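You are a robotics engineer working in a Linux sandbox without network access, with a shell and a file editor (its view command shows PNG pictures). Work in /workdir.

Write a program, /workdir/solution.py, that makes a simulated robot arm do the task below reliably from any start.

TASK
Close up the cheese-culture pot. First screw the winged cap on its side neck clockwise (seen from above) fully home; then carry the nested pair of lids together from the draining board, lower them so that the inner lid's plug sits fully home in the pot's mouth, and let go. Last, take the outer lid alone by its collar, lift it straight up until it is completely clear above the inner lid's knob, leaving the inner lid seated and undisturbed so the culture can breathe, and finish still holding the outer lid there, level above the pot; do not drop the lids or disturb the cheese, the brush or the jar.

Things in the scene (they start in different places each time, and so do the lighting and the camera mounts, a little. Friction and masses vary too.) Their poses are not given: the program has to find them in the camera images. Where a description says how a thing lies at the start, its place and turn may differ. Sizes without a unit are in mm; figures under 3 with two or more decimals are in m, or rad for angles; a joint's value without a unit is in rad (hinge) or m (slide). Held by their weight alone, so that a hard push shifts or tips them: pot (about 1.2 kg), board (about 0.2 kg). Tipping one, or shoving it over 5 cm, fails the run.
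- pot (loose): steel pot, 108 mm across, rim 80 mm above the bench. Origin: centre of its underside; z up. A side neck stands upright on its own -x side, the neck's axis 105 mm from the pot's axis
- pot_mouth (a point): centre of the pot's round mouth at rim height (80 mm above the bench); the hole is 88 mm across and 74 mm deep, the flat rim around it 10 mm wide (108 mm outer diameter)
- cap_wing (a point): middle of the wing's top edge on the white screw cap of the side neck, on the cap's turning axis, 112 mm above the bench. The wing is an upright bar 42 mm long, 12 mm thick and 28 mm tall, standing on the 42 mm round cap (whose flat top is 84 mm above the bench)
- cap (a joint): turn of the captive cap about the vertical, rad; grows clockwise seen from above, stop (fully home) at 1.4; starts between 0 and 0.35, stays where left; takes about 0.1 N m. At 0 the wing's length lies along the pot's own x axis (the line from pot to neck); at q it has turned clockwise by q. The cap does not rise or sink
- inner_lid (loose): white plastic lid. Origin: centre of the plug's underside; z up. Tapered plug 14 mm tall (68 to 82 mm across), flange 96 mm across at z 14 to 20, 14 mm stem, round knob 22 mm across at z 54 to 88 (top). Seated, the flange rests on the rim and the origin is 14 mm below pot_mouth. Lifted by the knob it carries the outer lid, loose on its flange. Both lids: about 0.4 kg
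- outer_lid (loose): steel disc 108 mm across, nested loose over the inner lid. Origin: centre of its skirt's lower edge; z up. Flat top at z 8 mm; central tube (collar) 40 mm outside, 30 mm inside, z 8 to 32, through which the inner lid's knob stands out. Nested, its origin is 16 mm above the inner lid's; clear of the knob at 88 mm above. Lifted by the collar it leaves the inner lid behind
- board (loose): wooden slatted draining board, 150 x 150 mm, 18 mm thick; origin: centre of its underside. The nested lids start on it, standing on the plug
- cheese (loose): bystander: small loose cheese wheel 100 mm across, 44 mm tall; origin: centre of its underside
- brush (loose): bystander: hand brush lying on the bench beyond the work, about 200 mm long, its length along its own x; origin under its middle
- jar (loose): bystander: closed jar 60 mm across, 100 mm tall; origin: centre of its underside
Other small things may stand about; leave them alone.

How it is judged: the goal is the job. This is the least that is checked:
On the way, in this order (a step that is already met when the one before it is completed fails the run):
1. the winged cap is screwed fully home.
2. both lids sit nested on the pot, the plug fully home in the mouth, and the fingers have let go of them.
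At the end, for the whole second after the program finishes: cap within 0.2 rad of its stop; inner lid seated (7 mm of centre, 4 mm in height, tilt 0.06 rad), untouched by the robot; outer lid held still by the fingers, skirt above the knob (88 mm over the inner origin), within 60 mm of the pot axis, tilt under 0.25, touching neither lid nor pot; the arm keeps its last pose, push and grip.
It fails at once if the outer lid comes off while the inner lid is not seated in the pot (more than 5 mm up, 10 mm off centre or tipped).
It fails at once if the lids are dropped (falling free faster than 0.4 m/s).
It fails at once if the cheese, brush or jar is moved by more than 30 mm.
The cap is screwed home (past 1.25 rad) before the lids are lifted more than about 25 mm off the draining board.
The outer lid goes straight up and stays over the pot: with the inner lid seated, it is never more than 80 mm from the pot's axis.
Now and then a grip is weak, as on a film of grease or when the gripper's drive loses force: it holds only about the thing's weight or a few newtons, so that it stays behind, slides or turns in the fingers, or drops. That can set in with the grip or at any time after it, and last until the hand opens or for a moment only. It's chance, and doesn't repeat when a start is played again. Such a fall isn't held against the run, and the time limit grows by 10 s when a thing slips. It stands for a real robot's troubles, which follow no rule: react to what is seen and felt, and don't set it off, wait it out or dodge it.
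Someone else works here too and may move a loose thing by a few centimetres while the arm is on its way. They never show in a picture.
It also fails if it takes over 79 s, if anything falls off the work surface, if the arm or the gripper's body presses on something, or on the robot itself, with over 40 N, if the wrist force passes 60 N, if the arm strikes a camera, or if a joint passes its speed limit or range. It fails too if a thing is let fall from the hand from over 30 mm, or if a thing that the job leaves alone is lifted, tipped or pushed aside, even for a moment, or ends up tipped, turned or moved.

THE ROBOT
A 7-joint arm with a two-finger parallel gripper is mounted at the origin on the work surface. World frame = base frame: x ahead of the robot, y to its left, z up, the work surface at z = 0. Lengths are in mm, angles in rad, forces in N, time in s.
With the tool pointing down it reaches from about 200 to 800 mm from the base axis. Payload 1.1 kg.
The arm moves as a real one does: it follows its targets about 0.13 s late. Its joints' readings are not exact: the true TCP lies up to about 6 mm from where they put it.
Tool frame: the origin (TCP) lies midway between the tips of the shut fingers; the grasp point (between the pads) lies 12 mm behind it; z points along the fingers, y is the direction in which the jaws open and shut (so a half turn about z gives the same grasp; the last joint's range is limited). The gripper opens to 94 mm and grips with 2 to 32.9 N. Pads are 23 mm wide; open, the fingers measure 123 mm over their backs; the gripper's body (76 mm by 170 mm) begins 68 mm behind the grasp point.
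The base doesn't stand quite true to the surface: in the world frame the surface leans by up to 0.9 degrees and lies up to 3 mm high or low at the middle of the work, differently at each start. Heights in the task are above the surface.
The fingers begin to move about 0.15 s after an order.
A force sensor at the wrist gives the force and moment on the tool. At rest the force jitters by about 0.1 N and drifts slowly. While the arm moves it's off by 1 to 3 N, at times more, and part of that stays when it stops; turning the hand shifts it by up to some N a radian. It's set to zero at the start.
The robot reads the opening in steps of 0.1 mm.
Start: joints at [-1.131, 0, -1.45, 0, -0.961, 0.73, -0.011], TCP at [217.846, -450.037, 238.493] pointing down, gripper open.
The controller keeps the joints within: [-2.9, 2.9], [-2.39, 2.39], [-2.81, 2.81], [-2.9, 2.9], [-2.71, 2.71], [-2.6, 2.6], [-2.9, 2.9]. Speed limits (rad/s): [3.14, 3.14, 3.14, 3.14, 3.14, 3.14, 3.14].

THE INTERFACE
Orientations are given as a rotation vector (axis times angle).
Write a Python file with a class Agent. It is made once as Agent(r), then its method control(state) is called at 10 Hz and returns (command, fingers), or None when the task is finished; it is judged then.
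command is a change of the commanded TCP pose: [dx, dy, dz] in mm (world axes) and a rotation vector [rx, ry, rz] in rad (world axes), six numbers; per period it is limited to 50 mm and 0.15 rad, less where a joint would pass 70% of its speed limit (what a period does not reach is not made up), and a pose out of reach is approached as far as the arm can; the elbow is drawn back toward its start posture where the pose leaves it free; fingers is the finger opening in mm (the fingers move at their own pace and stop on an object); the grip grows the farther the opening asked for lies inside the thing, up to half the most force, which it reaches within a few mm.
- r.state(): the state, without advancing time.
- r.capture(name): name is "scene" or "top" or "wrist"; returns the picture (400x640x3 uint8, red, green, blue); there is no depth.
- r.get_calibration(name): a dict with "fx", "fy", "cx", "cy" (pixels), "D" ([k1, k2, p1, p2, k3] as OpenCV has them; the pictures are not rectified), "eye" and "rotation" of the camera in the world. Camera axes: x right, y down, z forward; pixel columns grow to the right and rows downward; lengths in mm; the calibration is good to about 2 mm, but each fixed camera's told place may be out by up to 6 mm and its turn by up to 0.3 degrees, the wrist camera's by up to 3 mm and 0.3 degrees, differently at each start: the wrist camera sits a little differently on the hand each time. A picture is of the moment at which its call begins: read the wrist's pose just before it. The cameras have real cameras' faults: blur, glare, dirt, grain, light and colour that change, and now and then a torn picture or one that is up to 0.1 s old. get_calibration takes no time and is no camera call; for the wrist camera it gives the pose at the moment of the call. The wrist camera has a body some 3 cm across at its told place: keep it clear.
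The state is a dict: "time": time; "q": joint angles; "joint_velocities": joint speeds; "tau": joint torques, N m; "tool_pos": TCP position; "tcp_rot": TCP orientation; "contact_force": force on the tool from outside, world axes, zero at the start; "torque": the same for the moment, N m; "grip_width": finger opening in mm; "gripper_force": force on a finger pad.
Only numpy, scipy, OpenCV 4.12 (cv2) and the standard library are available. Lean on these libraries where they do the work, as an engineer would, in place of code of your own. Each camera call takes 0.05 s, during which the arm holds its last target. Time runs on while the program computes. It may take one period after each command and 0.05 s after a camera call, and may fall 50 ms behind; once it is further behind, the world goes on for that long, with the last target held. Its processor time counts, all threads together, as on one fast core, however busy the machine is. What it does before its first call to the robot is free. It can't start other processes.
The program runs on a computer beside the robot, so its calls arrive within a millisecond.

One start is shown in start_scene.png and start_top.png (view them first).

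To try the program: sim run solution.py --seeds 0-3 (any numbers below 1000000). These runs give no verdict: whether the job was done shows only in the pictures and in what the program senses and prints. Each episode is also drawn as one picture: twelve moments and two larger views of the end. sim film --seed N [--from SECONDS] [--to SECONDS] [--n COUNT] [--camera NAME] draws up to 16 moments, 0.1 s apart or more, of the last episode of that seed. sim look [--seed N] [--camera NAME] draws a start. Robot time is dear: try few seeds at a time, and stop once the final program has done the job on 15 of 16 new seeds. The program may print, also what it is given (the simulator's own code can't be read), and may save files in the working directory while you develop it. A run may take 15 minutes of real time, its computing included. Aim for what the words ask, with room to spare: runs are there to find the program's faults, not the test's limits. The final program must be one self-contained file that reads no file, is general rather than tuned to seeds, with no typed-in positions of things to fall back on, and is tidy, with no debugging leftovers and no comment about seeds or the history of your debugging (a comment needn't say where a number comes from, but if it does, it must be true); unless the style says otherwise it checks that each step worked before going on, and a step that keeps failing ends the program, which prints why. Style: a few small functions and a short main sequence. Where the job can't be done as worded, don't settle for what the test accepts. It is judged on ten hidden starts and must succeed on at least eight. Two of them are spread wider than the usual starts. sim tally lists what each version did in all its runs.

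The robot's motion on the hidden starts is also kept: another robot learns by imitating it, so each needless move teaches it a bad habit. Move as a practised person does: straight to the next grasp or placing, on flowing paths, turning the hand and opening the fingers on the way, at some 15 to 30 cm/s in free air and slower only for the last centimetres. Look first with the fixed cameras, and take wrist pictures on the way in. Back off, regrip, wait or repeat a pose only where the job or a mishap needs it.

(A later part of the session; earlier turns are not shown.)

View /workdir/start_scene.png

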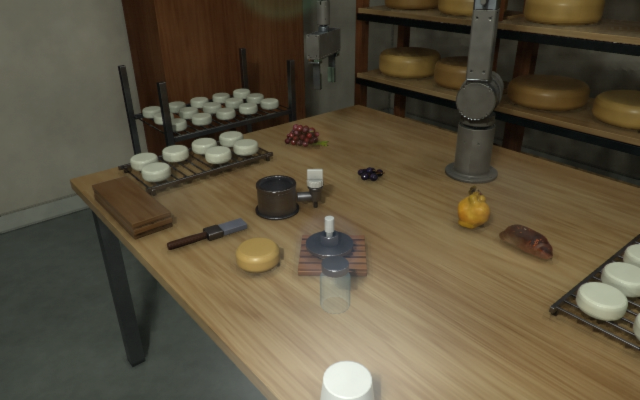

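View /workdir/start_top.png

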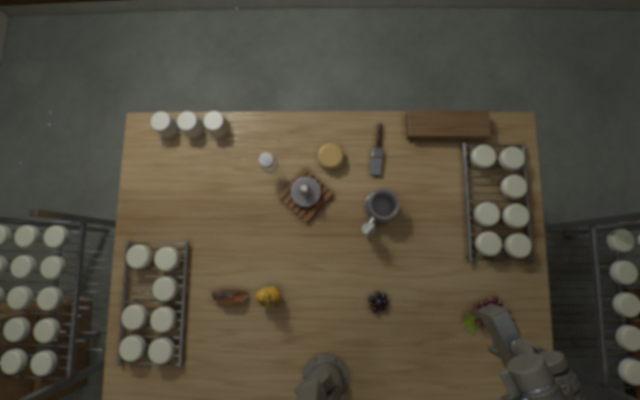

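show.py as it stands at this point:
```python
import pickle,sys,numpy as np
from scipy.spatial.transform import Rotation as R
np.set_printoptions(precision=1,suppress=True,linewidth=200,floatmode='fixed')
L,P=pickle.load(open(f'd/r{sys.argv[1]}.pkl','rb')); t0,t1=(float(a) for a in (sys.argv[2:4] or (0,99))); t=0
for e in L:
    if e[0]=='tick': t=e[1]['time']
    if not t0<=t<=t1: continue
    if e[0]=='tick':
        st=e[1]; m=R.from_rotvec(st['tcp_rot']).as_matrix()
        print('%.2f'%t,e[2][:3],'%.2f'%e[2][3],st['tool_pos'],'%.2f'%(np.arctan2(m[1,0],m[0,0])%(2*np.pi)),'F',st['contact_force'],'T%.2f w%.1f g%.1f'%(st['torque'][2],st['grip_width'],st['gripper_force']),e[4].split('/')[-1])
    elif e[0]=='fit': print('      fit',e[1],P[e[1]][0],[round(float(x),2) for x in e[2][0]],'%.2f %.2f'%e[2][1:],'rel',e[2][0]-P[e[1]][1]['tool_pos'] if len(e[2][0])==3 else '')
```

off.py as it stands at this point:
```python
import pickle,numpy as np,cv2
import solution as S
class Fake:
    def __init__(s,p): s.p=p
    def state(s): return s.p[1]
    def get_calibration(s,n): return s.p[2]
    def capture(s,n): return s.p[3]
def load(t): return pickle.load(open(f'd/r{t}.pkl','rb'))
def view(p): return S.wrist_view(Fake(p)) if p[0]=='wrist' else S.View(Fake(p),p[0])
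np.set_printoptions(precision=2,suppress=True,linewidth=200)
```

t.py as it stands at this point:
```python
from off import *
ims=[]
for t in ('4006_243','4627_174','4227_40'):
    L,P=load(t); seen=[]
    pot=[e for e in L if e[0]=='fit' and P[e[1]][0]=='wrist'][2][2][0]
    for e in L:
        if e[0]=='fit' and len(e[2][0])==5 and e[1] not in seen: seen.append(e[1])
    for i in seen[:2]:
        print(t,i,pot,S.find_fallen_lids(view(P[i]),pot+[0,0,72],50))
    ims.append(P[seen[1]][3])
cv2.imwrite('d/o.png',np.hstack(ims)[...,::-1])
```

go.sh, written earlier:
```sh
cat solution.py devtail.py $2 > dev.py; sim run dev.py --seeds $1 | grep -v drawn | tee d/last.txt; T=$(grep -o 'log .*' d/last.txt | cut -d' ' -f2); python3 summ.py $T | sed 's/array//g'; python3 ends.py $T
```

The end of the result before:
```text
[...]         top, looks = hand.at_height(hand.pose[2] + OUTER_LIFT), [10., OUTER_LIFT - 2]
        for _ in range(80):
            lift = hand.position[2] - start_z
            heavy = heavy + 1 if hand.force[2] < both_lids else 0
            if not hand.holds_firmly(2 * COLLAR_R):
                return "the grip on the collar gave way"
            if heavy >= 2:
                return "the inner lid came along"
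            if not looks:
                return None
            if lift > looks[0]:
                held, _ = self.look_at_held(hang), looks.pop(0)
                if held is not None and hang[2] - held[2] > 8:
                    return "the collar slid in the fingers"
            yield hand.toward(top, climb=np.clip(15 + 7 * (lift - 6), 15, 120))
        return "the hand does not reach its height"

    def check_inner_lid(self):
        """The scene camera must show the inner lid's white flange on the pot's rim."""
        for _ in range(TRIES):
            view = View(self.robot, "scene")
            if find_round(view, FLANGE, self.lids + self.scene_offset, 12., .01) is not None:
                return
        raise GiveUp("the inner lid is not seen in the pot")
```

```bash
cd /workdir; (cat drop.py; echo "MODES={4006:'rim'}"; echo "_C=Agent
class Agent(_C):
    def lift_lids(s,z):
        k=int(abs(_PICS[0][2]['eye'][0]*10))
        if not getattr(s,'did',0):
            s.did=1
            if k==4244: s.pot=s.pot+[20,-22,0]
            if k==4227: s.pot=s.pot+[5,5,0]; s.scene_offset=s.scene_offset-[5,5,0]
            if k==4627: s.pot=s.pot+[-6,1,0]; s.scene_offset=s.scene_offset-[-6,1,0]
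        return (yield from _C.lift_lids(s,z))
    def put_lids_on(s):
        k=int(abs(_PICS[0][2]['eye'][0]*10))
        if k in (4244,4227) and not getattr(s,'did',0): s.lids=s.lids+([-20,-35,0] if k==4244 else [25,30,0])
        return (yield from _C.put_lids_on(s))") | sed "s/away<45/away<80/; s/n<3:/n<2:/" > d/m.py; bash go.sh 4-7 d/m.py 2>&1 | grep -v "^   [psc][oc][ten]"; for t in 4227_40 4627_174; do python3 show.py $t | grep -E "lower_lids|release|grip|draw" | sed -n '14,62p'; echo; done
```

View /workdir/d/o.png

```text
seed 4: ran (18.6 s)
  peaks (forces smoothed over 0.04 s; joint_speed as a share of its limit): {'wrist_N': 8.12, 'joint_speed': 0.42}
  printed:
    Done.
    log 4244_98
seed 5: ran (36.0 s)
  peaks (forces smoothed over 0.04 s; joint_speed as a share of its limit): {'wrist_N': 16.4, 'joint_speed': 0.43}
  printed:
    put_lids_on: the plug did not go home
    put_lids_on: the plug did not go home
    put_lids_on: the plug did not go home
    put_lids_on: the lids do not sit level in the pot
    put_lids_on: the lids stayed behind
    Done.
    log 4227_40
seed 6: ran (18.7 s)
  peaks (forces smoothed over 0.04 s; joint_speed as a share of its limit): {'wrist_N': 4.69, 'joint_speed': 0.42}
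  printed:
    lift_outer_lid: the grip on the collar gave way
    Done.
    log 4627_174
seed 7: ran (31.13 s, 0.13 s of it while the program computed)
  peaks (forces smoothed over 0.04 s; joint_speed as a share of its limit): {'wrist_N': 24.88, 'joint_speed': 0.42}
  printed:
    TEST rim 12.2
    put_lids_on: the lids slipped out of the fingers
    put_lids_on: the plug did not go home
    put_lids_on: the lids slipped out of the fingers
    put_lids_on: the lids stayed behind
    put_lids_on: the lids stayed behind
    Giving up: the lids cannot be seated on the pot
    log 4006_243
4 run
Traceback (most recent call last):
  File "/workdir/summ.py", line 19, in <module>
    if len(c)>2: print('   contact hang %.1f'%(np.median(np.array(pots)[:,2])+66-c[-3][1]['tool_pos'][2]),'discs',[(f[2][0]-f[3]['tool_pos'],round(f[2][2]/f[2][1],2)) for f in ph if f[1]=='wrist' and ('let_go' in f[0] or 'outer' in f[0])].__repr__().replace('array','').replace('np.float64',''),'w',T[-1][1]['grip_width'],
                                                                                                                    ~~~~~~~^~~~~~~~~~~~~~~~~
ValueError: operands could not be broadcast together with shapes (5,) (3,) 
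4244_98 T 17.2 caps [-0.567, -0.568, -0.585] Fcap 8.4 Fseat 5.2 Fcol 2.4
4227_40 T 34.6 caps [-0.279, -0.281, -0.28] Fcap 3.2 Fseat 16.7 Fcol 2.1
15.05 [449.0 225.5 143.8] 1.45 [449.9 224.9 160.7] 1.45 F [-0.1  0.1 -3.1] T0.01 w21.5 g16.4 lower_lids
15.15 [449.0 225.5 137.8] 1.45 [451.7 226.1 157.9] 1.45 F [ 0.9  0.3 -3.0] T0.02 w21.5 g16.4 lower_lids
15.25 [449.0 225.5 134.2] 1.45 [450.5 225.7 150.1] 1.45 F [-0.2 -0.1 -3.3] T0.01 w21.5 g16.4 lower_lids
15.35 [448.4 224.4 139.6] 1.45 [449.4 224.9 142.4] 1.45 F [-2.3 -4.6 11.9] T0.02 w21.5 g16.5 lower_lids
15.45 [448.4 224.4 141.6] 1.45 [450.4 225.1 141.6] 1.45 F [-2.7 -2.4 14.6] T0.06 w21.5 g16.4 lower_lids
15.55 [448.4 224.4 141.6] 1.45 [450.4 225.1 141.6] 1.45 F [-2.9 -2.4 14.6] T0.04 w21.5 g16.4 lower_lids
15.65 [447.6 223.6 139.6] 1.45 [450.3 225.1 141.6] 1.45 F [-2.0 -2.4 13.7] T0.05 w21.5 g16.5 lower_lids
15.75 [446.8 222.7 139.6] 1.45 [450.3 225.0 141.6] 1.45 F [-1.9 -2.3 13.3] T0.07 w21.5 g16.5 lower_lids
15.85 [446.0 221.8 139.6] 1.45 [450.3 225.0 141.6] 1.45 F [-1.6 -2.3 12.7] T0.05 w21.5 g16.5 lower_lids
15.95 [446.0 220.6 139.6] 1.45 [450.1 224.9 141.6] 1.45 F [ 0.2 -2.1 11.1] T0.04 w21.5 g16.5 lower_lids
16.05 [446.7 219.6 139.5] 1.45 [450.0 224.8 141.5] 1.45 F [ 2.2 -2.4  9.6] T-0.00 w21.5 g16.5 lower_lids
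16.15 [447.5 218.7 139.3] 1.45 [449.6 224.6 141.3] 1.45 F [ 2.5 -2.8  9.3] T-0.03 w21.7 g16.5 lower_lids
16.25 [447.5 218.7 141.2] 1.45 [449.5 224.3 141.2] 1.45 F [ 2.0 -2.3  8.7] T-0.03 w21.7 g16.5 lower_lids
17.30 [453.3 220.4 150.5] 1.45 [455.5 220.3 171.0] 1.45 F [ 1.5  0.1 -2.4] T0.01 w21.5 g16.4 lower_lids
17.45 [453.3 220.4 144.5] 1.45 [454.7 219.8 160.7] 1.45 F [ 0.1 -0.2 -3.7] T0.01 w21.5 g16.4 lower_lids
17.55 [453.3 220.4 138.5] 1.45 [454.6 219.8 154.5] 1.45 F [ 0.5 -0.6 -2.9] T0.02 w21.5 g16.4 lower_lids
17.65 [453.3 220.4 134.7] 1.45 [453.9 220.1 147.6] 1.45 F [-0.2 -0.2 -3.9] T0.01 w21.5 g16.4 lower_lids
17.75 [452.2 220.0 139.3] 1.45 [453.4 219.9 141.6] 1.45 F [-2.7 -1.2 10.5] T0.03 w21.7 g16.6 lower_lids
17.85 [452.2 220.0 141.3] 1.45 [455.1 220.6 141.3] 1.45 F [-3.3 -1.2 15.7] T0.04 w21.7 g16.6 lower_lids
17.95 [451.0 219.7 139.2] 1.45 [455.1 220.6 141.2] 1.45 F [-3.3 -1.2 15.7] T0.03 w21.7 g16.6 lower_lids
18.05 [451.0 219.7 141.3] 1.45 [455.1 220.6 141.3] 1.45 F [-3.2 -1.0 15.8] T0.04 w21.7 g16.6 lower_lids
18.15 [449.8 219.5 139.4] 1.45 [455.1 220.7 141.4] 1.45 F [-2.1 -0.6 11.2] T0.02 w21.7 g16.6 lower_lids
18.25 [449.8 219.5 141.4] 1.45 [455.0 220.6 141.4] 1.45 F [-1.1 -0.3  9.7] T0.03 w21.7 g16.6 lower_lids
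18.90 [449.8 219.5 172.9] 1.45 [450.6 218.5 175.6] 1.45 F [ 0.4  0.1 -2.8] T0.02 w21.7 g16.4 lower_lids
19.10 [449.8 219.5 166.9] 1.45 [450.2 218.3 178.9] 1.45 F [ 0.4 -0.1 -3.7] T0.02 w21.7 g16.4 lower_lids
19.20 [449.8 219.5 160.9] 1.45 [451.1 218.7 178.8] 1.45 F [ 0.8  0.1 -2.7] T0.01 w21.7 g16.4 lower_lids
19.30 [449.8 219.5 154.9] 1.45 [451.3 218.9 174.6] 1.45 F [ 0.7 -0.2 -3.5] T0.02 w21.7 g16.4 lower_lids
19.40 [449.8 219.5 148.9] 1.45 [451.1 218.7 168.0] 1.45 F [ 0.3 -0.1 -2.9] T0.02 w21.7 g16.4 lower_lids
19.50 [449.8 219.5 142.9] 1.45 [450.7 218.6 160.1] 1.45 F [ 0.4 -0.1 -4.1] T0.02 w21.7 g16.4 lower_lids
19.60 [449.8 219.5 137.3] 1.45 [450.4 218.4 152.4] 1.45 F [ 0.6  0.2 -3.8] T0.01 w21.7 g16.4 lower_lids
19.70 [449.8 219.5 133.9] 1.45 [450.3 218.4 145.6] 1.45 F [ 0.5  0.4 -3.8] T0.01 w21.7 g16.4 lower_lids
19.80 [449.1 218.5 138.3] 1.45 [449.8 218.0 140.4] 1.44 F [-2.4 -3.8 12.5] T-0.02 w21.7 g16.5 lower_lids
19.90 [448.2 217.7 137.5] 1.45 [449.9 218.1 139.5] 1.45 F [-3.3 -3.3 10.9] T0.01 w21.7 g16.4 lower_lids
20.00 [447.3 217.0 137.4] 1.45 [450.1 218.2 139.4] 1.45 F [-2.7 -2.8  9.8] T0.02 w21.7 g16.4 lower_lids
20.10 [447.3 217.0 138.8] 1.45 [449.5 217.8 138.8] 1.44 F [-3.6 -5.6 15.3] T0.01 w21.8 g16.5 lower_lids
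20.20 [446.8 215.9 136.7] 1.45 [449.3 217.7 138.7] 1.44 F [-1.5 -4.7 12.3] T-0.01 w21.8 g16.6 lower_lids
20.30 [446.4 214.7 136.8] 1.45 [449.2 217.7 138.8] 1.44 F [-0.9 -4.2 11.2] T-0.03 w21.8 g16.6 lower_lids
20.40 [446.4 214.7 138.4] 1.45 [448.8 217.4 138.4] 1.45 F [-0.5 -6.1 14.3] T0.02 w21.8 g16.6 lower_lids
20.50 [446.4 213.5 136.4] 1.45 [448.7 217.4 138.4] 1.45 F [ 0.7 -5.3 11.6] T0.00 w21.8 g16.6 lower_lids
20.60 [446.6 212.3 136.4] 1.45 [448.7 217.4 138.4] 1.45 F [ 1.3 -4.7 10.2] T-0.03 w21.8 g16.6 lower_lids
20.70 [446.6 212.3 138.1] 1.45 [448.5 217.1 138.1] 1.45 F [ 0.9 -6.1 13.1] T-0.00 w21.8 g16.7 lower_lids
20.80 [446.6 212.3 138.1] 1.45 [448.4 216.3 137.8] 1.45 F [ 0.1 -4.5 10.3] T-0.01 w21.8 g16.6 release
20.95 [446.6 212.3 138.1] 1.45 [448.5 216.1 137.8] 1.45 F [ 0.7 -3.1  7.9] T-0.00 w21.8 g16.6 release
24.65 [441.2 206.3 130.2] 2.57 [441.3 205.8 135.8] 2.57 F [ 0.2 -0.3 -0.2] T-0.00 w58.0 g0.0 grip
24.75 [441.2 206.3 130.2] 2.57 [441.0 205.7 132.0] 2.57 F [-0.1 -0.3 -0.4] T-0.01 w58.0 g0.0 grip
24.85 [441.2 206.3 130.2] 2.57 [441.1 205.8 131.0] 2.57 F [ 0.2 -0.5 -0.1] T0.00 w53.5 g0.0 grip
24.95 [441.2 206.3 130.2] 2.57 [441.4 205.9 131.0] 2.57 F [ 0.2 -0.1  0.1] T-0.01 w35.9 g0.1 grip
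25.05 [441.2 206.3 130.2] 2.57 [442.7 207.0 131.2] 2.57 F [0.8 0.9 0.5] T-0.03 w26.9 g13.1 grip
27.95 [445.0 207.8 129.6] 2.39 [445.2 207.3 135.3] 2.39 F [ 0.3 -0.1  0.2] T-0.00 w58.0 g0.0 grip

11.70 [ 643.8 -209.3  152.2] 1.56 [ 645.7 -210.3  168.8] 1.56 F [ 0.6 -0.1 -3.4] T-0.01 w21.5 g16.4 lower_lids
11.80 [ 643.8 -209.3  146.2] 1.56 [ 645.1 -210.1  162.6] 1.56 F [ 0.4 -0.4 -3.2] T-0.01 w21.5 g16.4 lower_lids
11.90 [ 643.8 -209.3  140.9] 1.56 [ 644.6 -210.0  155.6] 1.56 F [-0.2 -0.4 -3.3] T-0.00 w21.5 g16.4 lower_lids
12.00 [ 643.8 -209.3  137.7] 1.56 [ 644.2 -209.8  148.9] 1.56 F [-0.2 -0.5 -3.6] T0.01 w21.5 g16.4 lower_lids
12.10 [ 643.8 -209.3  135.8] 1.56 [ 644.0 -209.7  143.1] 1.56 F [-0.1 -0.4 -3.7] T-0.01 w21.5 g16.4 lower_lids
12.20 [ 643.8 -209.3  134.5] 1.56 [ 643.8 -209.7  139.3] 1.56 F [ 0.1 -0.3 -3.8] T-0.01 w21.5 g16.4 lower_lids
12.30 [ 643.8 -209.3  133.2] 1.56 [ 643.9 -209.7  137.1] 1.56 F [ 0.3 -0.4 -3.5] T0.00 w21.5 g16.4 lower_lids
12.40 [ 643.8 -209.3  131.9] 1.56 [ 644.1 -209.8  135.8] 1.56 F [-0.1 -0.3 -3.2] T-0.01 w21.5 g16.4 lower_lids
12.50 [ 643.8 -209.3  130.6] 1.56 [ 644.4 -209.9  134.7] 1.56 F [ 0.6 -0.3 -3.1] T-0.01 w21.5 g16.4 lower_lids
12.60 [ 643.8 -209.3  130.6] 1.56 [ 644.8 -210.0  133.8] 1.56 F [ 1.2 -0.2 -0.1] T-0.01 w21.5 g16.5 release
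12.70 [ 643.8 -209.3  130.6] 1.56 [ 645.0 -210.0  133.6] 1.56 F [1.0 0.4 2.4] T-0.04 w21.5 g16.5 release
13.45 [ 643.8 -209.3  102.3] 1.56 [ 643.9 -209.7  105.8] 1.56 F [ 0.1 -0.4 -0.3] T0.00 w66.0 g0.0 grip
13.55 [ 643.8 -209.3  102.3] 1.56 [ 643.7 -209.7  103.4] 1.56 F [ 0.0 -0.3 -0.2] T-0.01 w66.0 g0.0 grip
13.65 [ 643.8 -209.3  102.3] 1.56 [ 643.9 -209.7  103.1] 1.56 F [ 0.2 -0.5  0.2] T-0.01 w61.5 g0.0 grip
13.75 [ 643.8 -209.3  102.3] 1.56 [ 644.0 -209.7  103.0] 1.56 F [ 0.3 -0.5  0.3] T-0.02 w43.9 g0.0 grip
13.85 [ 643.8 -209.3  102.3] 1.56 [ 644.1 -209.8  103.1] 1.56 F [ 0.1 -0.4  0.2] T-0.01 w39.2 g16.5 grip
13.95 [ 643.8 -209.3  103.8] 1.56 [ 644.1 -209.8  103.1] 1.56 F [ 0.0 -0.4  0.3] T-0.01 w39.2 g16.5 draw_off
14.45 [ 643.8 -209.3  102.3] 1.56 [ 644.1 -209.8  103.1] 1.56 F [ 0.1 -0.4  0.2] T-0.01 w38.9 g8.1 release
14.55 [ 643.8 -209.3  102.3] 1.56 [ 644.1 -209.8  103.1] 1.56 F [ 0.0 -0.5  0.2] T-0.01 w38.9 g8.1 release
14.65 [ 643.8 -209.3  102.3] 1.56 [ 644.1 -209.8  103.1] 1.56 F [ 0.1 -0.5  0.2] T-0.01 w43.3 g0.0 release
14.75 [ 643.8 -209.3  102.3] 1.56 [ 644.1 -209.8  103.1] 1.56 F [-0.0 -0.4  0.2] T-0.00 w60.2 g0.0 grip
14.85 [ 643.8 -209.3  102.3] 1.56 [ 644.3 -209.9  103.1] 1.56 F [ 0.1 -0.4  0.3] T0.00 w65.3 g0.0 grip
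14.95 [ 643.8 -209.3  102.3] 1.56 [ 643.9 -209.7  103.0] 1.56 F [ 0.0 -0.4  0.1] T-0.01 w61.5 g0.0 grip
15.05 [ 643.8 -209.7  102.9] 1.56 [ 643.8 -209.7  102.9] 1.56 F [ 0.2 -0.5  0.2] T-0.00 w43.9 g0.0 grip
15.15 [ 643.8 -209.7  102.9] 1.56 [ 643.8 -209.7  102.9] 1.56 F [ 0.2 -0.4  0.3] T-0.00 w38.9 g16.4 grip
15.25 [ 643.8 -209.7  104.4] 1.56 [ 643.8 -209.7  102.9] 1.56 F [ 0.2 -0.5  0.3] T0.01 w38.9 g16.4 draw_off
15.35 [ 643.8 -209.7  105.9] 1.56 [ 643.7 -209.7  102.9] 1.56 F [ 0.7 -0.5  0.9] T-0.01 w38.9 g16.4 draw_off
15.45 [ 643.8 -209.7  107.4] 1.56 [ 643.6 -209.6  102.9] 1.56 F [ 0.8 -0.5  1.5] T-0.01 w38.9 g16.4 draw_off
15.55 [ 643.8 -209.7  108.9] 1.56 [ 643.2 -209.5  103.0] 1.56 F [ 0.5 -0.4 -1.5] T0.00 w38.9 g16.4 draw_off
15.65 [ 643.8 -209.7  110.4] 1.56 [ 642.3 -209.2  103.8] 1.56 F [ 0.0 -0.0 -1.4] T0.01 w38.9 g16.4 draw_off
15.75 [ 643.8 -209.7  111.9] 1.56 [ 642.8 -209.3  105.4] 1.56 F [ 0.3 -0.1 -1.5] T0.00 w38.9 g16.4 draw_off
15.85 [ 643.8 -209.7  113.4] 1.56 [ 643.0 -209.4  106.8] 1.56 F [ 0.5 -0.2 -1.7] T0.00 w38.9 g16.4 draw_off
15.95 [ 643.8 -209.7  114.9] 1.56 [ 643.1 -209.5  108.0] 1.56 F [ 0.1 -0.2 -1.6] T0.00 w38.9 g16.4 draw_off
16.05 [ 643.8 -209.7  117.0] 1.56 [ 643.1 -209.5  109.7] 1.56 F [-0.0 -0.2 -1.5] T0.00 w38.9 g16.4 draw_off
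16.15 [ 643.8 -209.7  121.2] 1.56 [ 643.5 -209.6  112.8] 1.56 F [-0.2 -0.2 -1.3] T-0.01 w38.9 g16.4 draw_off
16.25 [ 643.8 -209.7  127.7] 1.56 [ 643.7 -209.7  116.0] 1.56 F [ 0.2 -0.4 -1.5] T-0.01 w38.9 g16.4 draw_off
16.40 [ 643.8 -209.7  138.0] 1.56 [ 644.0 -209.8  121.6] 1.56 F [ 0.5 -0.4 -1.6] T0.00 w38.9 g16.4 draw_off
16.50 [ 643.8 -209.7  150.0] 1.56 [ 643.5 -209.6  126.8] 1.56 F [ 0.2  0.1 -2.2] T0.01 w38.9 g16.4 draw_off
16.60 [ 643.8 -209.7  162.0] 1.56 [ 643.6 -209.6  136.1] 1.56 F [ 0.6 -0.6 -2.1] T-0.01 w38.9 g16.4 draw_off
16.70 [ 643.8 -209.7  174.0] 1.56 [ 644.1 -209.8  148.3] 1.56 F [ 0.5 -0.6 -1.7] T-0.00 w38.9 g16.4 draw_off
16.80 [ 643.8 -209.7  186.0] 1.56 [ 644.3 -209.8  160.6] 1.56 F [ 0.1 -0.2 -1.4] T-0.02 w38.9 g16.4 draw_off
16.90 [ 643.8 -209.7  195.6] 1.56 [ 644.2 -209.8  172.6] 1.56 F [ 0.5  0.2 -0.9] T-0.00 w38.9 g16.4 draw_off
17.00 [ 643.8 -209.7  200.5] 1.56 [ 644.2 -209.8  184.2] 1.56 F [-0.2 -0.7 -1.9] T0.01 w38.9 g16.4 draw_off
17.10 [ 643.8 -209.7  200.9] 1.56 [ 644.4 -209.9  194.1] 1.56 F [-0.1 -0.3 -0.5] T0.00 w38.9 g16.4 draw_off
17.20 [ 643.8 -209.7  200.9] 1.56 [ 644.5 -209.9  199.9] 1.56 F [ 0.2 -0.3 -1.2] T-0.00 w38.9 g16.4 draw_off
```

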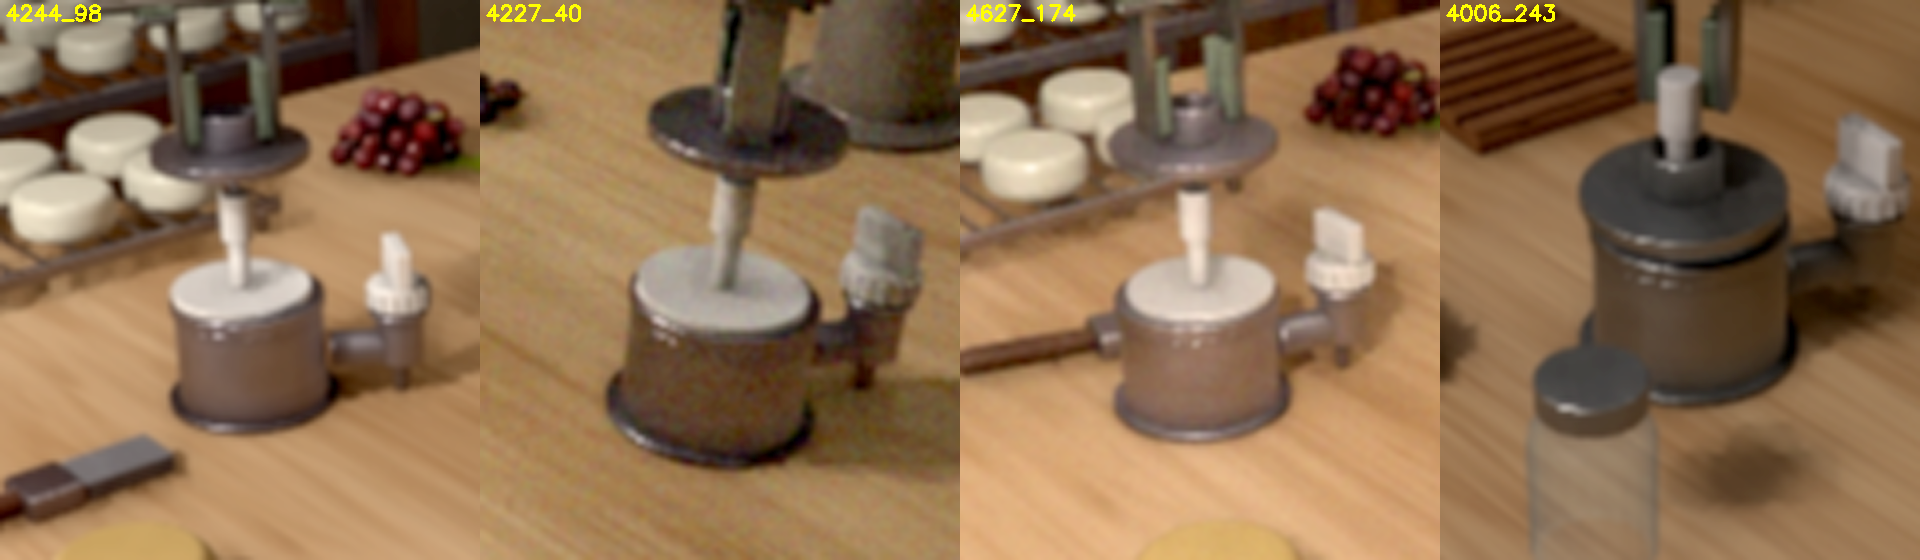

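```bash
cd /workdir; python3 show.py 4227_40 | grep scene; cat > t.py <<'E'
from off import *
L,P=load('4227_40'); ref=None
for e in L:
    if e[0]=='tick' and 'lower_lids' in e[4] and e[1]['time']<21:
        st=e[1]; F,T=st['contact_force'],st['torque']
        if F[2]<0: ref=(F,T); continue
        f,t=F-ref[0],T-ref[1]
        out=[]
        for h in (-.055,-.13,-.2,-.27): # contact height relative to the moment's reference
            out.append(np.array([(h*f[0]-t[1])/f[2],(t[0]+h*f[1])/f[2]])*1000)
        print('%.2f'%st['time'],st['tool_pos'][:2]-[445,208],f,t,*[o.round() for o in out])
ims=[]
for e in L:
    if e[0]=='fit' and P[e[1]][0]=='scene' and 3<P[e[1]][1]['time']<19:
        p=P[e[1]]; v=view(p); uv=v.project(e[3][:,:3]); c=v.project(np.array([445,208,80.]))
        im=cv2.resize(cv2.getRectSubPix(p[3],(90,90),tuple(c))[...,::-1],None,fx=5,fy=5,interpolation=cv2.INTER_CUBIC)
        for q in (uv-c+45)*5: cv2.circle(im,tuple(q.astype(int)),1,(0,0,255),-1)
        ims.append(im)
cv2.imwrite('d/o.png',np.vstack([np.hstack(ims[i:i+4]) for i in (0,4)]))
E
python3 t.py; python3 show.py 4006_243 13 31 | grep -v fit | awk 'NR%2==0' | cut -c1-140
```

View /workdir/d/o.png

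```text
      fit 1 scene [440.14, 208.44, -0.11] 1.00 0.89 rel [ 222.4  658.1 -237.8]
      fit 1 scene [581.51, -80.37, 17.99] 1.00 0.87 rel [ 363.8  369.2 -219.7]
      fit 6 scene [440.62, 209.04, 0.17] 1.00 0.87 rel [ 96.1 -35.7 -95.5]
      fit 7 scene [442.74, 207.08, 0.17] 1.00 0.88 rel [ 98.2 -38.7 -91.8]
      fit 16 scene [444.29, 201.92, 0.17] 0.93 0.66 rel [ -30.2   31.0 -187.2]
      fit 17 scene [441.26, 211.11, 0.17] 0.67 0.42 rel [ -14.0   -1.3 -171.5]
      fit 18 scene [443.19, 199.47, 0.17] 0.48 0.33 rel [  -8.4  -21.5 -158.9]
      fit 19 scene [437.69, 213.68, 0.17] 0.49 0.30 rel [ -17.6   -0.1 -158.9]
      fit 20 scene [438.31, 214.02, 0.17] 0.56 0.33 rel [  -9.8   -9.0 -160.5]
      fit 22 scene [441.95, 208.6, 0.17] 0.70 0.44 rel [  -6.0  -10.4 -175.4]
      fit 23 scene [443.58, 202.61, 0.17] 0.69 0.47 rel [  -4.6  -16.0 -177.7]
      fit 24 scene [440.69, 211.74, 0.17] 0.65 0.42 rel [ -14.8   -8.5 -170.8]
      fit 26 scene [443.88, 203.05, 0.17] 0.68 0.38 rel [  -6.8  -15.5 -175.4]
      fit 27 scene [443.67, 204.59, 0.17] 0.69 0.40 rel [  -7.0  -14.0 -177.7]
      fit 35 scene [441.95, 196.6, 0.17] 0.05 0.00 rel [  -3.2  -10.6 -158.3]
      fit 36 scene [441.7, 199.39, 0.17] 0.57 0.39 rel [ -10.5  -15.1 -165.1]
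      fit 37 scene [441.83, 199.99, 0.17] 0.48 0.33 rel [  -9.7  -11.3 -159.9]
      fit 41 scene [445.99, 205.08, 67.69] 1.00 0.90 rel [  -4.1   -3.1 -128.7]
15.35 [ 4.44 16.91] [-2.1  -4.48 15.12] [-0.52  0.34  0.01] [-15. -18.] [-4.  4.] [ 5. 25.] [15. 46.]
15.45 [ 5.4  17.09] [-2.52 -2.35 17.83] [-0.23  0.49  0.04] [-20.  -6.] [-9.  4.] [ 1. 14.] [10. 23.]
15.55 [ 5.4  17.09] [-2.65 -2.33 17.88] [-0.23  0.5   0.03] [-20.  -6.] [-9.  4.] [ 2. 13.] [12. 23.]
15.65 [ 5.34 17.05] [-1.81 -2.37 16.98] [-0.22  0.33  0.03] [-13.  -5.] [-5.  5.] [ 2. 15.] [ 9. 25.]
15.75 [ 5.32 17.03] [-1.66 -2.23 16.61] [-0.2   0.26  0.05] [-10.  -4.] [-3.  6.] [ 4. 15.] [11. 24.]
15.85 [ 5.31 17.03] [-1.33 -2.2  15.99] [-0.18  0.24  0.04] [-11.  -4.] [-4.  7.] [ 1. 16.] [ 7. 26.]
15.95 [ 5.13 16.9 ] [ 0.47 -2.07 14.36] [-0.18 -0.17  0.03] [10. -5.] [7. 6.] [ 5. 16.] [ 3. 26.]
16.05 [ 4.95 16.76] [ 2.41 -2.35 12.88] [-0.23 -0.53 -0.02] [31. -8.] [17.  6.] [ 4. 19.] [-9. 32.]
16.15 [ 4.57 16.56] [ 2.71 -2.76 12.56] [-0.29 -0.58 -0.05] [ 34. -11.] [18.  6.] [ 3. 21.] [-12.  36.]
16.25 [ 4.52 16.33] [ 2.23 -2.25 11.92] [-0.2  -0.48 -0.04] [30. -6.] [16.  8.] [ 3. 21.] [-10.  34.]
17.75 [ 8.44 11.87] [-2.5  -0.94 14.33] [-0.18  0.19  0.01] [-4. -9.] [ 9. -4.] [21.  1.] [34.  5.]
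17.85 [10.06 12.64] [-3.16 -1.01 19.55] [-0.15  0.38  0.02] [-11.  -5.] [ 1. -1.] [13.  3.] [24.  7.]
17.95 [10.06 12.63] [-3.11 -0.98 19.62] [-0.14  0.38  0.02] [-11.  -4.] [ 1. -0.] [12.  3.] [23.  7.]
18.05 [10.06 12.64] [-3.08 -0.83 19.71] [-0.14  0.38  0.02] [-10.  -5.] [ 1. -2.] [12.  1.] [23.  4.]
18.15 [10.11 12.66] [-1.99 -0.38 15.05] [-0.04  0.17  0.01] [-4. -1.] [6. 1.] [15.  2.] [25.  4.]
18.25 [10.02 12.61] [-0.93 -0.09 13.54] [-0.02 -0.06  0.02] [ 8. -1.] [14. -0.] [18. -0.] [23.  0.]
19.80 [ 4.81 10.04] [-2.88 -4.16 16.35] [-0.62  0.42 -0.03] [-16. -24.] [-3. -5.] [ 9. 13.] [22. 31.]
19.90 [ 4.89 10.12] [-3.75 -3.66 14.72] [-0.47  0.51  0.  ] [-20. -18.] [-1.  0.] [16. 18.] [34. 35.]
20.00 [ 5.08 10.22] [-3.14 -3.16 13.66] [-0.38  0.41  0.02] [-17. -15.] [0. 2.] [16. 19.] [32. 35.]
20.10 [4.51 9.85] [-4.12 -5.96 19.08] [-0.87  0.46  0.01] [-12. -29.] [ 4. -5.] [19. 17.] [34. 38.]
20.20 [4.25 9.71] [-2.03 -5.04 16.13] [-0.74  0.08 -0.02] [  2. -29.] [11. -6.] [20. 16.] [29. 38.]
20.30 [4.22 9.7 ] [-1.4  -4.62 15.05] [-0.68 -0.03 -0.04] [  7. -28.] [14. -5.] [20. 16.] [27. 38.]
20.40 [3.82 9.43] [-0.98 -6.44 18.1 ] [-0.97 -0.1   0.01] [  9. -34.] [13. -7.] [17. 17.] [20. 42.]
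20.50 [3.69 9.38] [ 0.21 -5.69 15.41] [-0.86 -0.33 -0.01] [ 21. -36.] [20. -8.] [19. 18.] [18. 44.]
20.60 [3.7 9.4] [ 0.84 -5.09 14.02] [-0.78 -0.44 -0.04] [ 28. -36.] [23. -9.] [19. 17.] [15. 42.]
20.70 [3.48 9.12] [ 0.43 -6.53 16.86] [-0.97 -0.4  -0.01] [ 22. -36.] [20. -7.] [19. 20.] [17. 47.]
13.15 [629.5 151.6 247.5] 1.40 [632.3 158.5 251.7] 1.37 F [-0.2 -0.2  0.3] T-0.00 w58.0 g0.0 approach
13.45 [624.6 132.1 221.8] 1.60 [631.4 157.1 249.5] 1.41 F [1.0 0.3 0.7] T-0.00 w58.0 g0.0 approach
13.65 [623.9 129.5 203.4] 1.84 [625.8 140.4 223.7] 1.59 F [-0.6 -1.4 -0.7] T0.02 w58.0 g0.0 approach
13.85 [623.9 129.5 195.9] 2.08 [622.6 134.7 204.5] 1.83 F [ 0.0 -0.0 -0.7] T0.01 w58.0 g0.0 approach
14.05 [623.9 129.5 195.9] 2.32 [622.1 134.6 196.5] 2.07 F [-0.3 -0.5 -0.3] T0.00 w58.0 g0.0 approach
14.25 [623.9 129.5 195.9] 2.56 [622.3 134.6 196.0] 2.31 F [-0.4 -0.3  0.2] T-0.00 w58.0 g0.0 approach
14.45 [623.9 129.5 195.9] 2.80 [622.3 134.6 195.9] 2.55 F [-0.4  0.1 -0.9] T0.00 w58.0 g0.0 approach
14.65 [623.9 129.5 195.9] 3.04 [622.3 134.6 195.9] 2.79 F [-0.7  0.3 -0.2] T-0.01 w58.0 g0.0 approach
14.85 [623.9 129.5 195.9] 3.28 [622.4 134.6 195.9] 3.03 F [0.1 0.3 0.3] T-0.00 w58.0 g0.0 approach
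15.05 [623.9 129.5 195.9] 3.52 [622.4 134.6 195.9] 3.27 F [-0.3  0.2  0.6] T-0.01 w58.0 g0.0 approach
15.25 [623.9 129.5 195.9] 3.68 [622.4 134.6 195.9] 3.50 F [-0.4  0.1 -0.2] T-0.01 w58.0 g0.0 approach
15.45 [623.9 129.5 195.9] 3.71 [622.4 134.6 195.9] 3.66 F [-0.8  0.7 -0.2] T-0.01 w58.0 g0.0 approach
15.65 [623.9 129.5 195.2] 3.71 [623.0 133.8 195.0] 3.71 F [-1.0 -0.1  0.2] T-0.01 w58.0 g0.0 approach
15.85 [623.9 129.5 179.6] 3.71 [623.8 130.6 194.5] 3.71 F [-0.9  0.6  0.6] T-0.02 w58.0 g0.0 approach
16.05 [623.9 129.5 165.3] 3.71 [624.0 129.3 183.1] 3.71 F [-1.4 -0.1  0.5] T-0.02 w58.0 g0.0 approach
16.25 [623.9 129.5 154.2] 3.71 [624.4 129.1 171.6] 3.71 F [-1.0  0.3 -0.2] T-0.01 w58.0 g0.0 approach
16.45 [623.9 129.5 145.1] 3.71 [624.3 129.1 158.0] 3.71 F [-0.5 -0.1  0.0] T-0.01 w58.0 g0.0 approach
16.65 [623.9 129.5 145.1] 3.71 [623.8 129.0 147.2] 3.71 F [-0.7  0.4 -0.0] T-0.01 w58.0 g0.0 grip
16.85 [623.9 129.7 145.1] 3.71 [624.1 129.3 146.1] 3.71 F [-2.0  3.5  3.2] T0.03 w35.9 g1.6 grip
17.05 [623.9 129.7 150.1] 3.71 [624.2 129.1 145.9] 3.71 F [-1.5  0.4 -2.5] T-0.02 w21.2 g14.6 lift_lids
17.30 [623.9 129.7 157.7] 3.71 [623.4 128.9 145.9] 3.71 F [-0.6  0.0 -2.6] T-0.01 w21.2 g14.8 lift_lids
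17.55 [629.3 140.9 158.1] 3.71 [623.3 128.9 153.3] 3.71 F [-1.0  0.3 -4.4] T-0.00 w21.1 g15.0 carry_lids
17.75 [629.7 141.9 153.4] 3.71 [628.8 134.0 161.0] 3.70 F [-0.6  0.5 -3.3] T-0.01 w21.1 g14.9 carry_lids
17.95 [629.7 141.9 144.7] 3.71 [629.7 139.7 156.7] 3.71 F [-0.7  0.5 -3.6] T-0.01 w21.1 g14.9 lower_lids
18.20 [629.0 141.0 142.5] 3.71 [631.6 141.2 150.6] 3.71 F [-4.9 -4.4  9.6] T-0.02 w20.8 g16.1 lower_lids
18.40 [627.5 139.1 143.3] 3.71 [630.9 140.4 145.3] 3.71 F [-2.8 -3.0  4.9] T-0.00 w20.2 g16.4 lower_lids
18.60 [626.4 137.0 140.8] 3.71 [629.1 140.0 142.8] 3.71 F [-2.6 -3.1  4.6] T0.00 w19.9 g16.3 lower_lids
18.80 [625.7 134.7 137.5] 3.71 [627.4 139.6 139.5] 3.72 F [-0.9 -2.7  3.9] T-0.02 w19.3 g15.7 lower_lids
19.00 [625.7 134.7 145.9] 3.71 [627.3 137.7 139.4] 3.72 F [-0.6  1.3  4.1] T0.00 w19.2 g15.2 move
19.25 [625.7 134.7 168.5] 3.71 [623.0 134.5 140.4] 3.71 F [ 1.0  0.7 -4.2] T-0.02 w19.2 g14.9 move
19.45 [625.7 134.7 173.9] 3.71 [623.5 133.5 163.0] 3.71 F [-1.1  0.0 -3.4] T-0.02 w19.0 g15.2 move
19.75 [638.0 145.0 163.0] 3.71 [625.5 134.3 174.5] 3.71 F [-1.2  0.1 -4.0] T-0.02 w19.0 g15.3 carry_lids
19.95 [642.0 148.3 156.3] 3.71 [636.9 137.9 168.7] 3.70 F [-0.5 -0.1 -3.2] T-0.01 w19.0 g15.2 carry_lids
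20.15 [642.0 148.3 146.1] 3.71 [641.8 145.1 158.7] 3.71 F [-1.0  1.0 -3.5] T0.00 w19.0 g15.3 lower_lids
20.40 [640.9 147.9 143.9] 3.71 [644.6 147.9 153.2] 3.71 F [-4.7 -0.8 12.8] T-0.03 w18.9 g15.8 lower_lids
20.60 [639.7 147.5 150.6] 3.71 [646.7 148.6 152.6] 3.71 F [-5.6 -1.6 24.2] T0.04 w18.7 g15.9 lower_lids
20.80 [639.1 145.2 150.8] 3.71 [646.2 148.4 152.8] 3.71 F [-0.7 -1.2  7.0] T-0.01 w18.7 g15.2 lower_lids
21.00 [639.4 142.8 150.6] 3.71 [645.2 148.2 152.6] 3.71 F [-0.4 -1.5  7.3] T-0.04 w18.6 g15.1 lower_lids
21.20 [622.1 132.1 175.3] 3.71 [643.5 147.9 152.5] 3.71 F [ 1.0 -0.1  0.0] T-0.04 w18.1 g14.7 move
21.40 [607.9 124.3 205.3] 3.71 [625.5 138.4 169.5] 3.72 F [-0.6  0.4 -0.3] T-0.01 w40.0 g0.0 move
21.60 [607.1 123.9 235.3] 3.71 [609.6 128.6 200.9] 3.72 F [-1.4  0.1 -0.2] T-0.01 w57.6 g0.0 move
21.80 [607.1 123.9 253.0] 3.71 [606.1 124.5 229.3] 3.71 F [-0.8 -0.4  0.0] T0.01 w58.0 g0.0 move
22.00 [612.9 126.8 246.4] 3.67 [607.6 123.8 251.3] 3.71 F [-0.9  0.4  0.6] T-0.02 w58.0 g0.0 approach
22.30 [632.6 136.7 218.4] 3.47 [610.4 124.2 253.2] 3.67 F [-1.4 -0.5  0.9] T-0.01 w58.0 g0.0 approach
22.50 [636.7 138.7 198.6] 3.23 [628.7 128.0 227.3] 3.48 F [-0.3 -0.3  0.2] T-0.01 w58.0 g0.0 approach
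22.70 [636.7 138.7 190.4] 2.99 [638.2 131.4 210.8] 3.25 F [-0.0  0.3 -0.3] T-0.00 w58.0 g0.0 approach
22.90 [636.7 138.7 190.4] 2.75 [638.5 131.6 202.0] 3.01 F [-0.5  0.8  0.0] T-0.00 w58.0 g0.0 approach
23.10 [636.7 138.7 190.4] 2.56 [638.8 131.6 201.3] 2.77 F [-0.5  0.5 -0.1] T-0.01 w58.0 g0.0 approach
23.30 [636.7 138.7 190.4] 2.50 [638.8 131.6 201.3] 2.58 F [-0.5 -0.0 -0.4] T-0.00 w58.0 g0.0 approach
23.50 [636.7 138.7 190.3] 2.50 [639.1 131.8 201.2] 2.50 F [-0.3 -0.3 -0.1] T-0.01 w58.0 g0.0 approach
23.70 [636.7 138.7 181.1] 2.50 [637.6 135.6 194.7] 2.49 F [-0.1  0.1  0.0] T0.00 w58.0 g0.0 approach
23.90 [636.7 138.7 164.2] 2.50 [637.4 137.9 184.4] 2.50 F [-0.2  0.3 -0.2] T-0.00 w58.0 g0.0 approach
24.10 [636.7 138.7 152.2] 2.50 [636.5 138.3 166.3] 2.50 F [-0.0 -0.1 -0.2] T-0.00 w58.0 g0.0 approach
24.30 [636.7 138.7 141.2] 2.50 [636.7 138.4 153.9] 2.50 F [0.2 0.2 0.8] T0.00 w58.0 g0.0 approach
24.50 [636.7 138.7 138.2] 2.50 [636.8 138.4 143.3] 2.50 F [-0.2  0.1 -0.0] T-0.00 w58.0 g0.0 grip
24.70 [636.7 138.7 138.2] 2.50 [636.6 138.3 138.9] 2.50 F [-0.4  0.1  0.2] T-0.01 w53.5 g0.0 grip
24.90 [636.6 138.5 138.2] 2.50 [637.2 138.4 139.1] 2.50 F [-1.5 -3.1  5.7] T-0.02 w26.2 g14.7 grip
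25.10 [636.6 138.5 157.7] 2.50 [637.2 138.4 139.2] 2.50 F [-1.1 -2.3  6.0] T-0.01 w26.1 g14.6 move
25.30 [636.6 138.5 183.0] 2.50 [634.4 137.9 146.9] 2.50 F [-0.2 -0.0 -0.8] T-0.01 w48.2 g0.0 move
25.50 [636.6 138.5 189.2] 2.50 [637.3 138.5 178.4] 2.50 F [0.1 0.1 0.4] T-0.01 w57.8 g0.0 move
25.70 [621.1 150.3 210.3] 2.50 [636.4 138.4 189.7] 2.50 F [ 0.4 -0.4 -0.3] T-0.01 w58.0 g0.0 move
25.90 [603.7 163.5 239.8] 2.50 [624.7 148.2 210.5] 2.49 F [-0.0  0.3 -0.7] T0.00 w58.0 g0.0 move
26.10 [600.7 165.7 254.2] 2.50 [605.4 162.1 238.7] 2.50 F [-0.1 -0.5  0.5] T-0.01 w58.0 g0.0 move
26.30 [606.0 161.9 245.2] 2.53 [600.2 165.6 252.3] 2.50 F [-0.6  0.1  0.0] T0.01 w58.0 g0.0 approach
26.66 [627.5 146.1 221.6] 2.54 [602.9 165.6 252.7] 2.53 F [-0.6 -0.0  2.1] T-0.00 w58.0 g0.0 approach
26.86 [637.8 138.5 203.5] 2.54 [622.4 150.6 224.8] 2.54 F [-0.4  0.2 -0.1] T-0.01 w58.0 g0.0 approach
27.06 [637.9 138.5 183.4] 2.54 [637.2 139.3 206.6] 2.54 F [-0.0 -0.3 -0.4] T-0.01 w58.0 g0.0 approach
27.26 [637.9 138.5 163.9] 2.54 [640.2 138.5 190.1] 2.54 F [ 0.3 -0.1  0.2] T-0.00 w58.0 g0.0 approach
27.46 [637.9 138.5 151.5] 2.54 [638.3 138.1 167.3] 2.54 F [-0.2 -0.0 -0.4] T-0.01 w58.0 g0.0 approach
27.66 [637.9 138.5 140.5] 2.54 [638.2 138.1 153.7] 2.54 F [-0.1 -0.1 -0.4] T-0.01 w58.0 g0.0 approach
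27.86 [637.9 138.5 138.2] 2.54 [638.1 138.1 142.9] 2.54 F [-0.1  0.1  0.1] T-0.00 w58.0 g0.0 grip
28.06 [637.9 138.5 138.2] 2.54 [637.9 138.1 139.0] 2.54 F [-0.1  0.1  0.2] T0.00 w53.5 g0.0 grip
28.26 [637.9 138.5 138.2] 2.54 [638.3 137.9 139.1] 2.54 F [-0.8 -0.8  3.0] T0.01 w26.5 g14.3 grip
28.46 [637.9 138.5 157.7] 2.54 [638.3 138.0 139.1] 2.54 F [-1.1 -0.6  3.5] T0.02 w26.5 g14.3 move
28.66 [637.9 138.5 182.9] 2.54 [635.6 137.4 147.7] 2.54 F [-1.1 -0.1 -1.6] T0.00 w48.7 g0.0 move
28.86 [637.9 138.5 189.2] 2.54 [638.6 138.1 178.5] 2.54 F [-0.6  0.1  0.3] T0.00 w57.8 g0.0 move
29.06 [621.8 149.6 210.3] 2.54 [637.8 137.9 189.7] 2.54 F [ 0.2  0.3 -0.4] T-0.01 w58.0 g0.0 move
29.26 [603.9 162.0 239.8] 2.54 [627.1 143.8 211.5] 2.53 F [0.6 0.0 0.2] T-0.00 w58.0 g0.0 move
29.46 [600.8 164.1 254.2] 2.54 [606.5 159.2 239.4] 2.54 F [-0.3  1.3  1.4] T0.00 w58.0 g0.0 move
29.66 [600.8 164.1 254.6] 2.54 [599.9 163.4 251.4] 2.54 F [-0.8 -0.3  0.2] T-0.00 w58.0 g0.0
```

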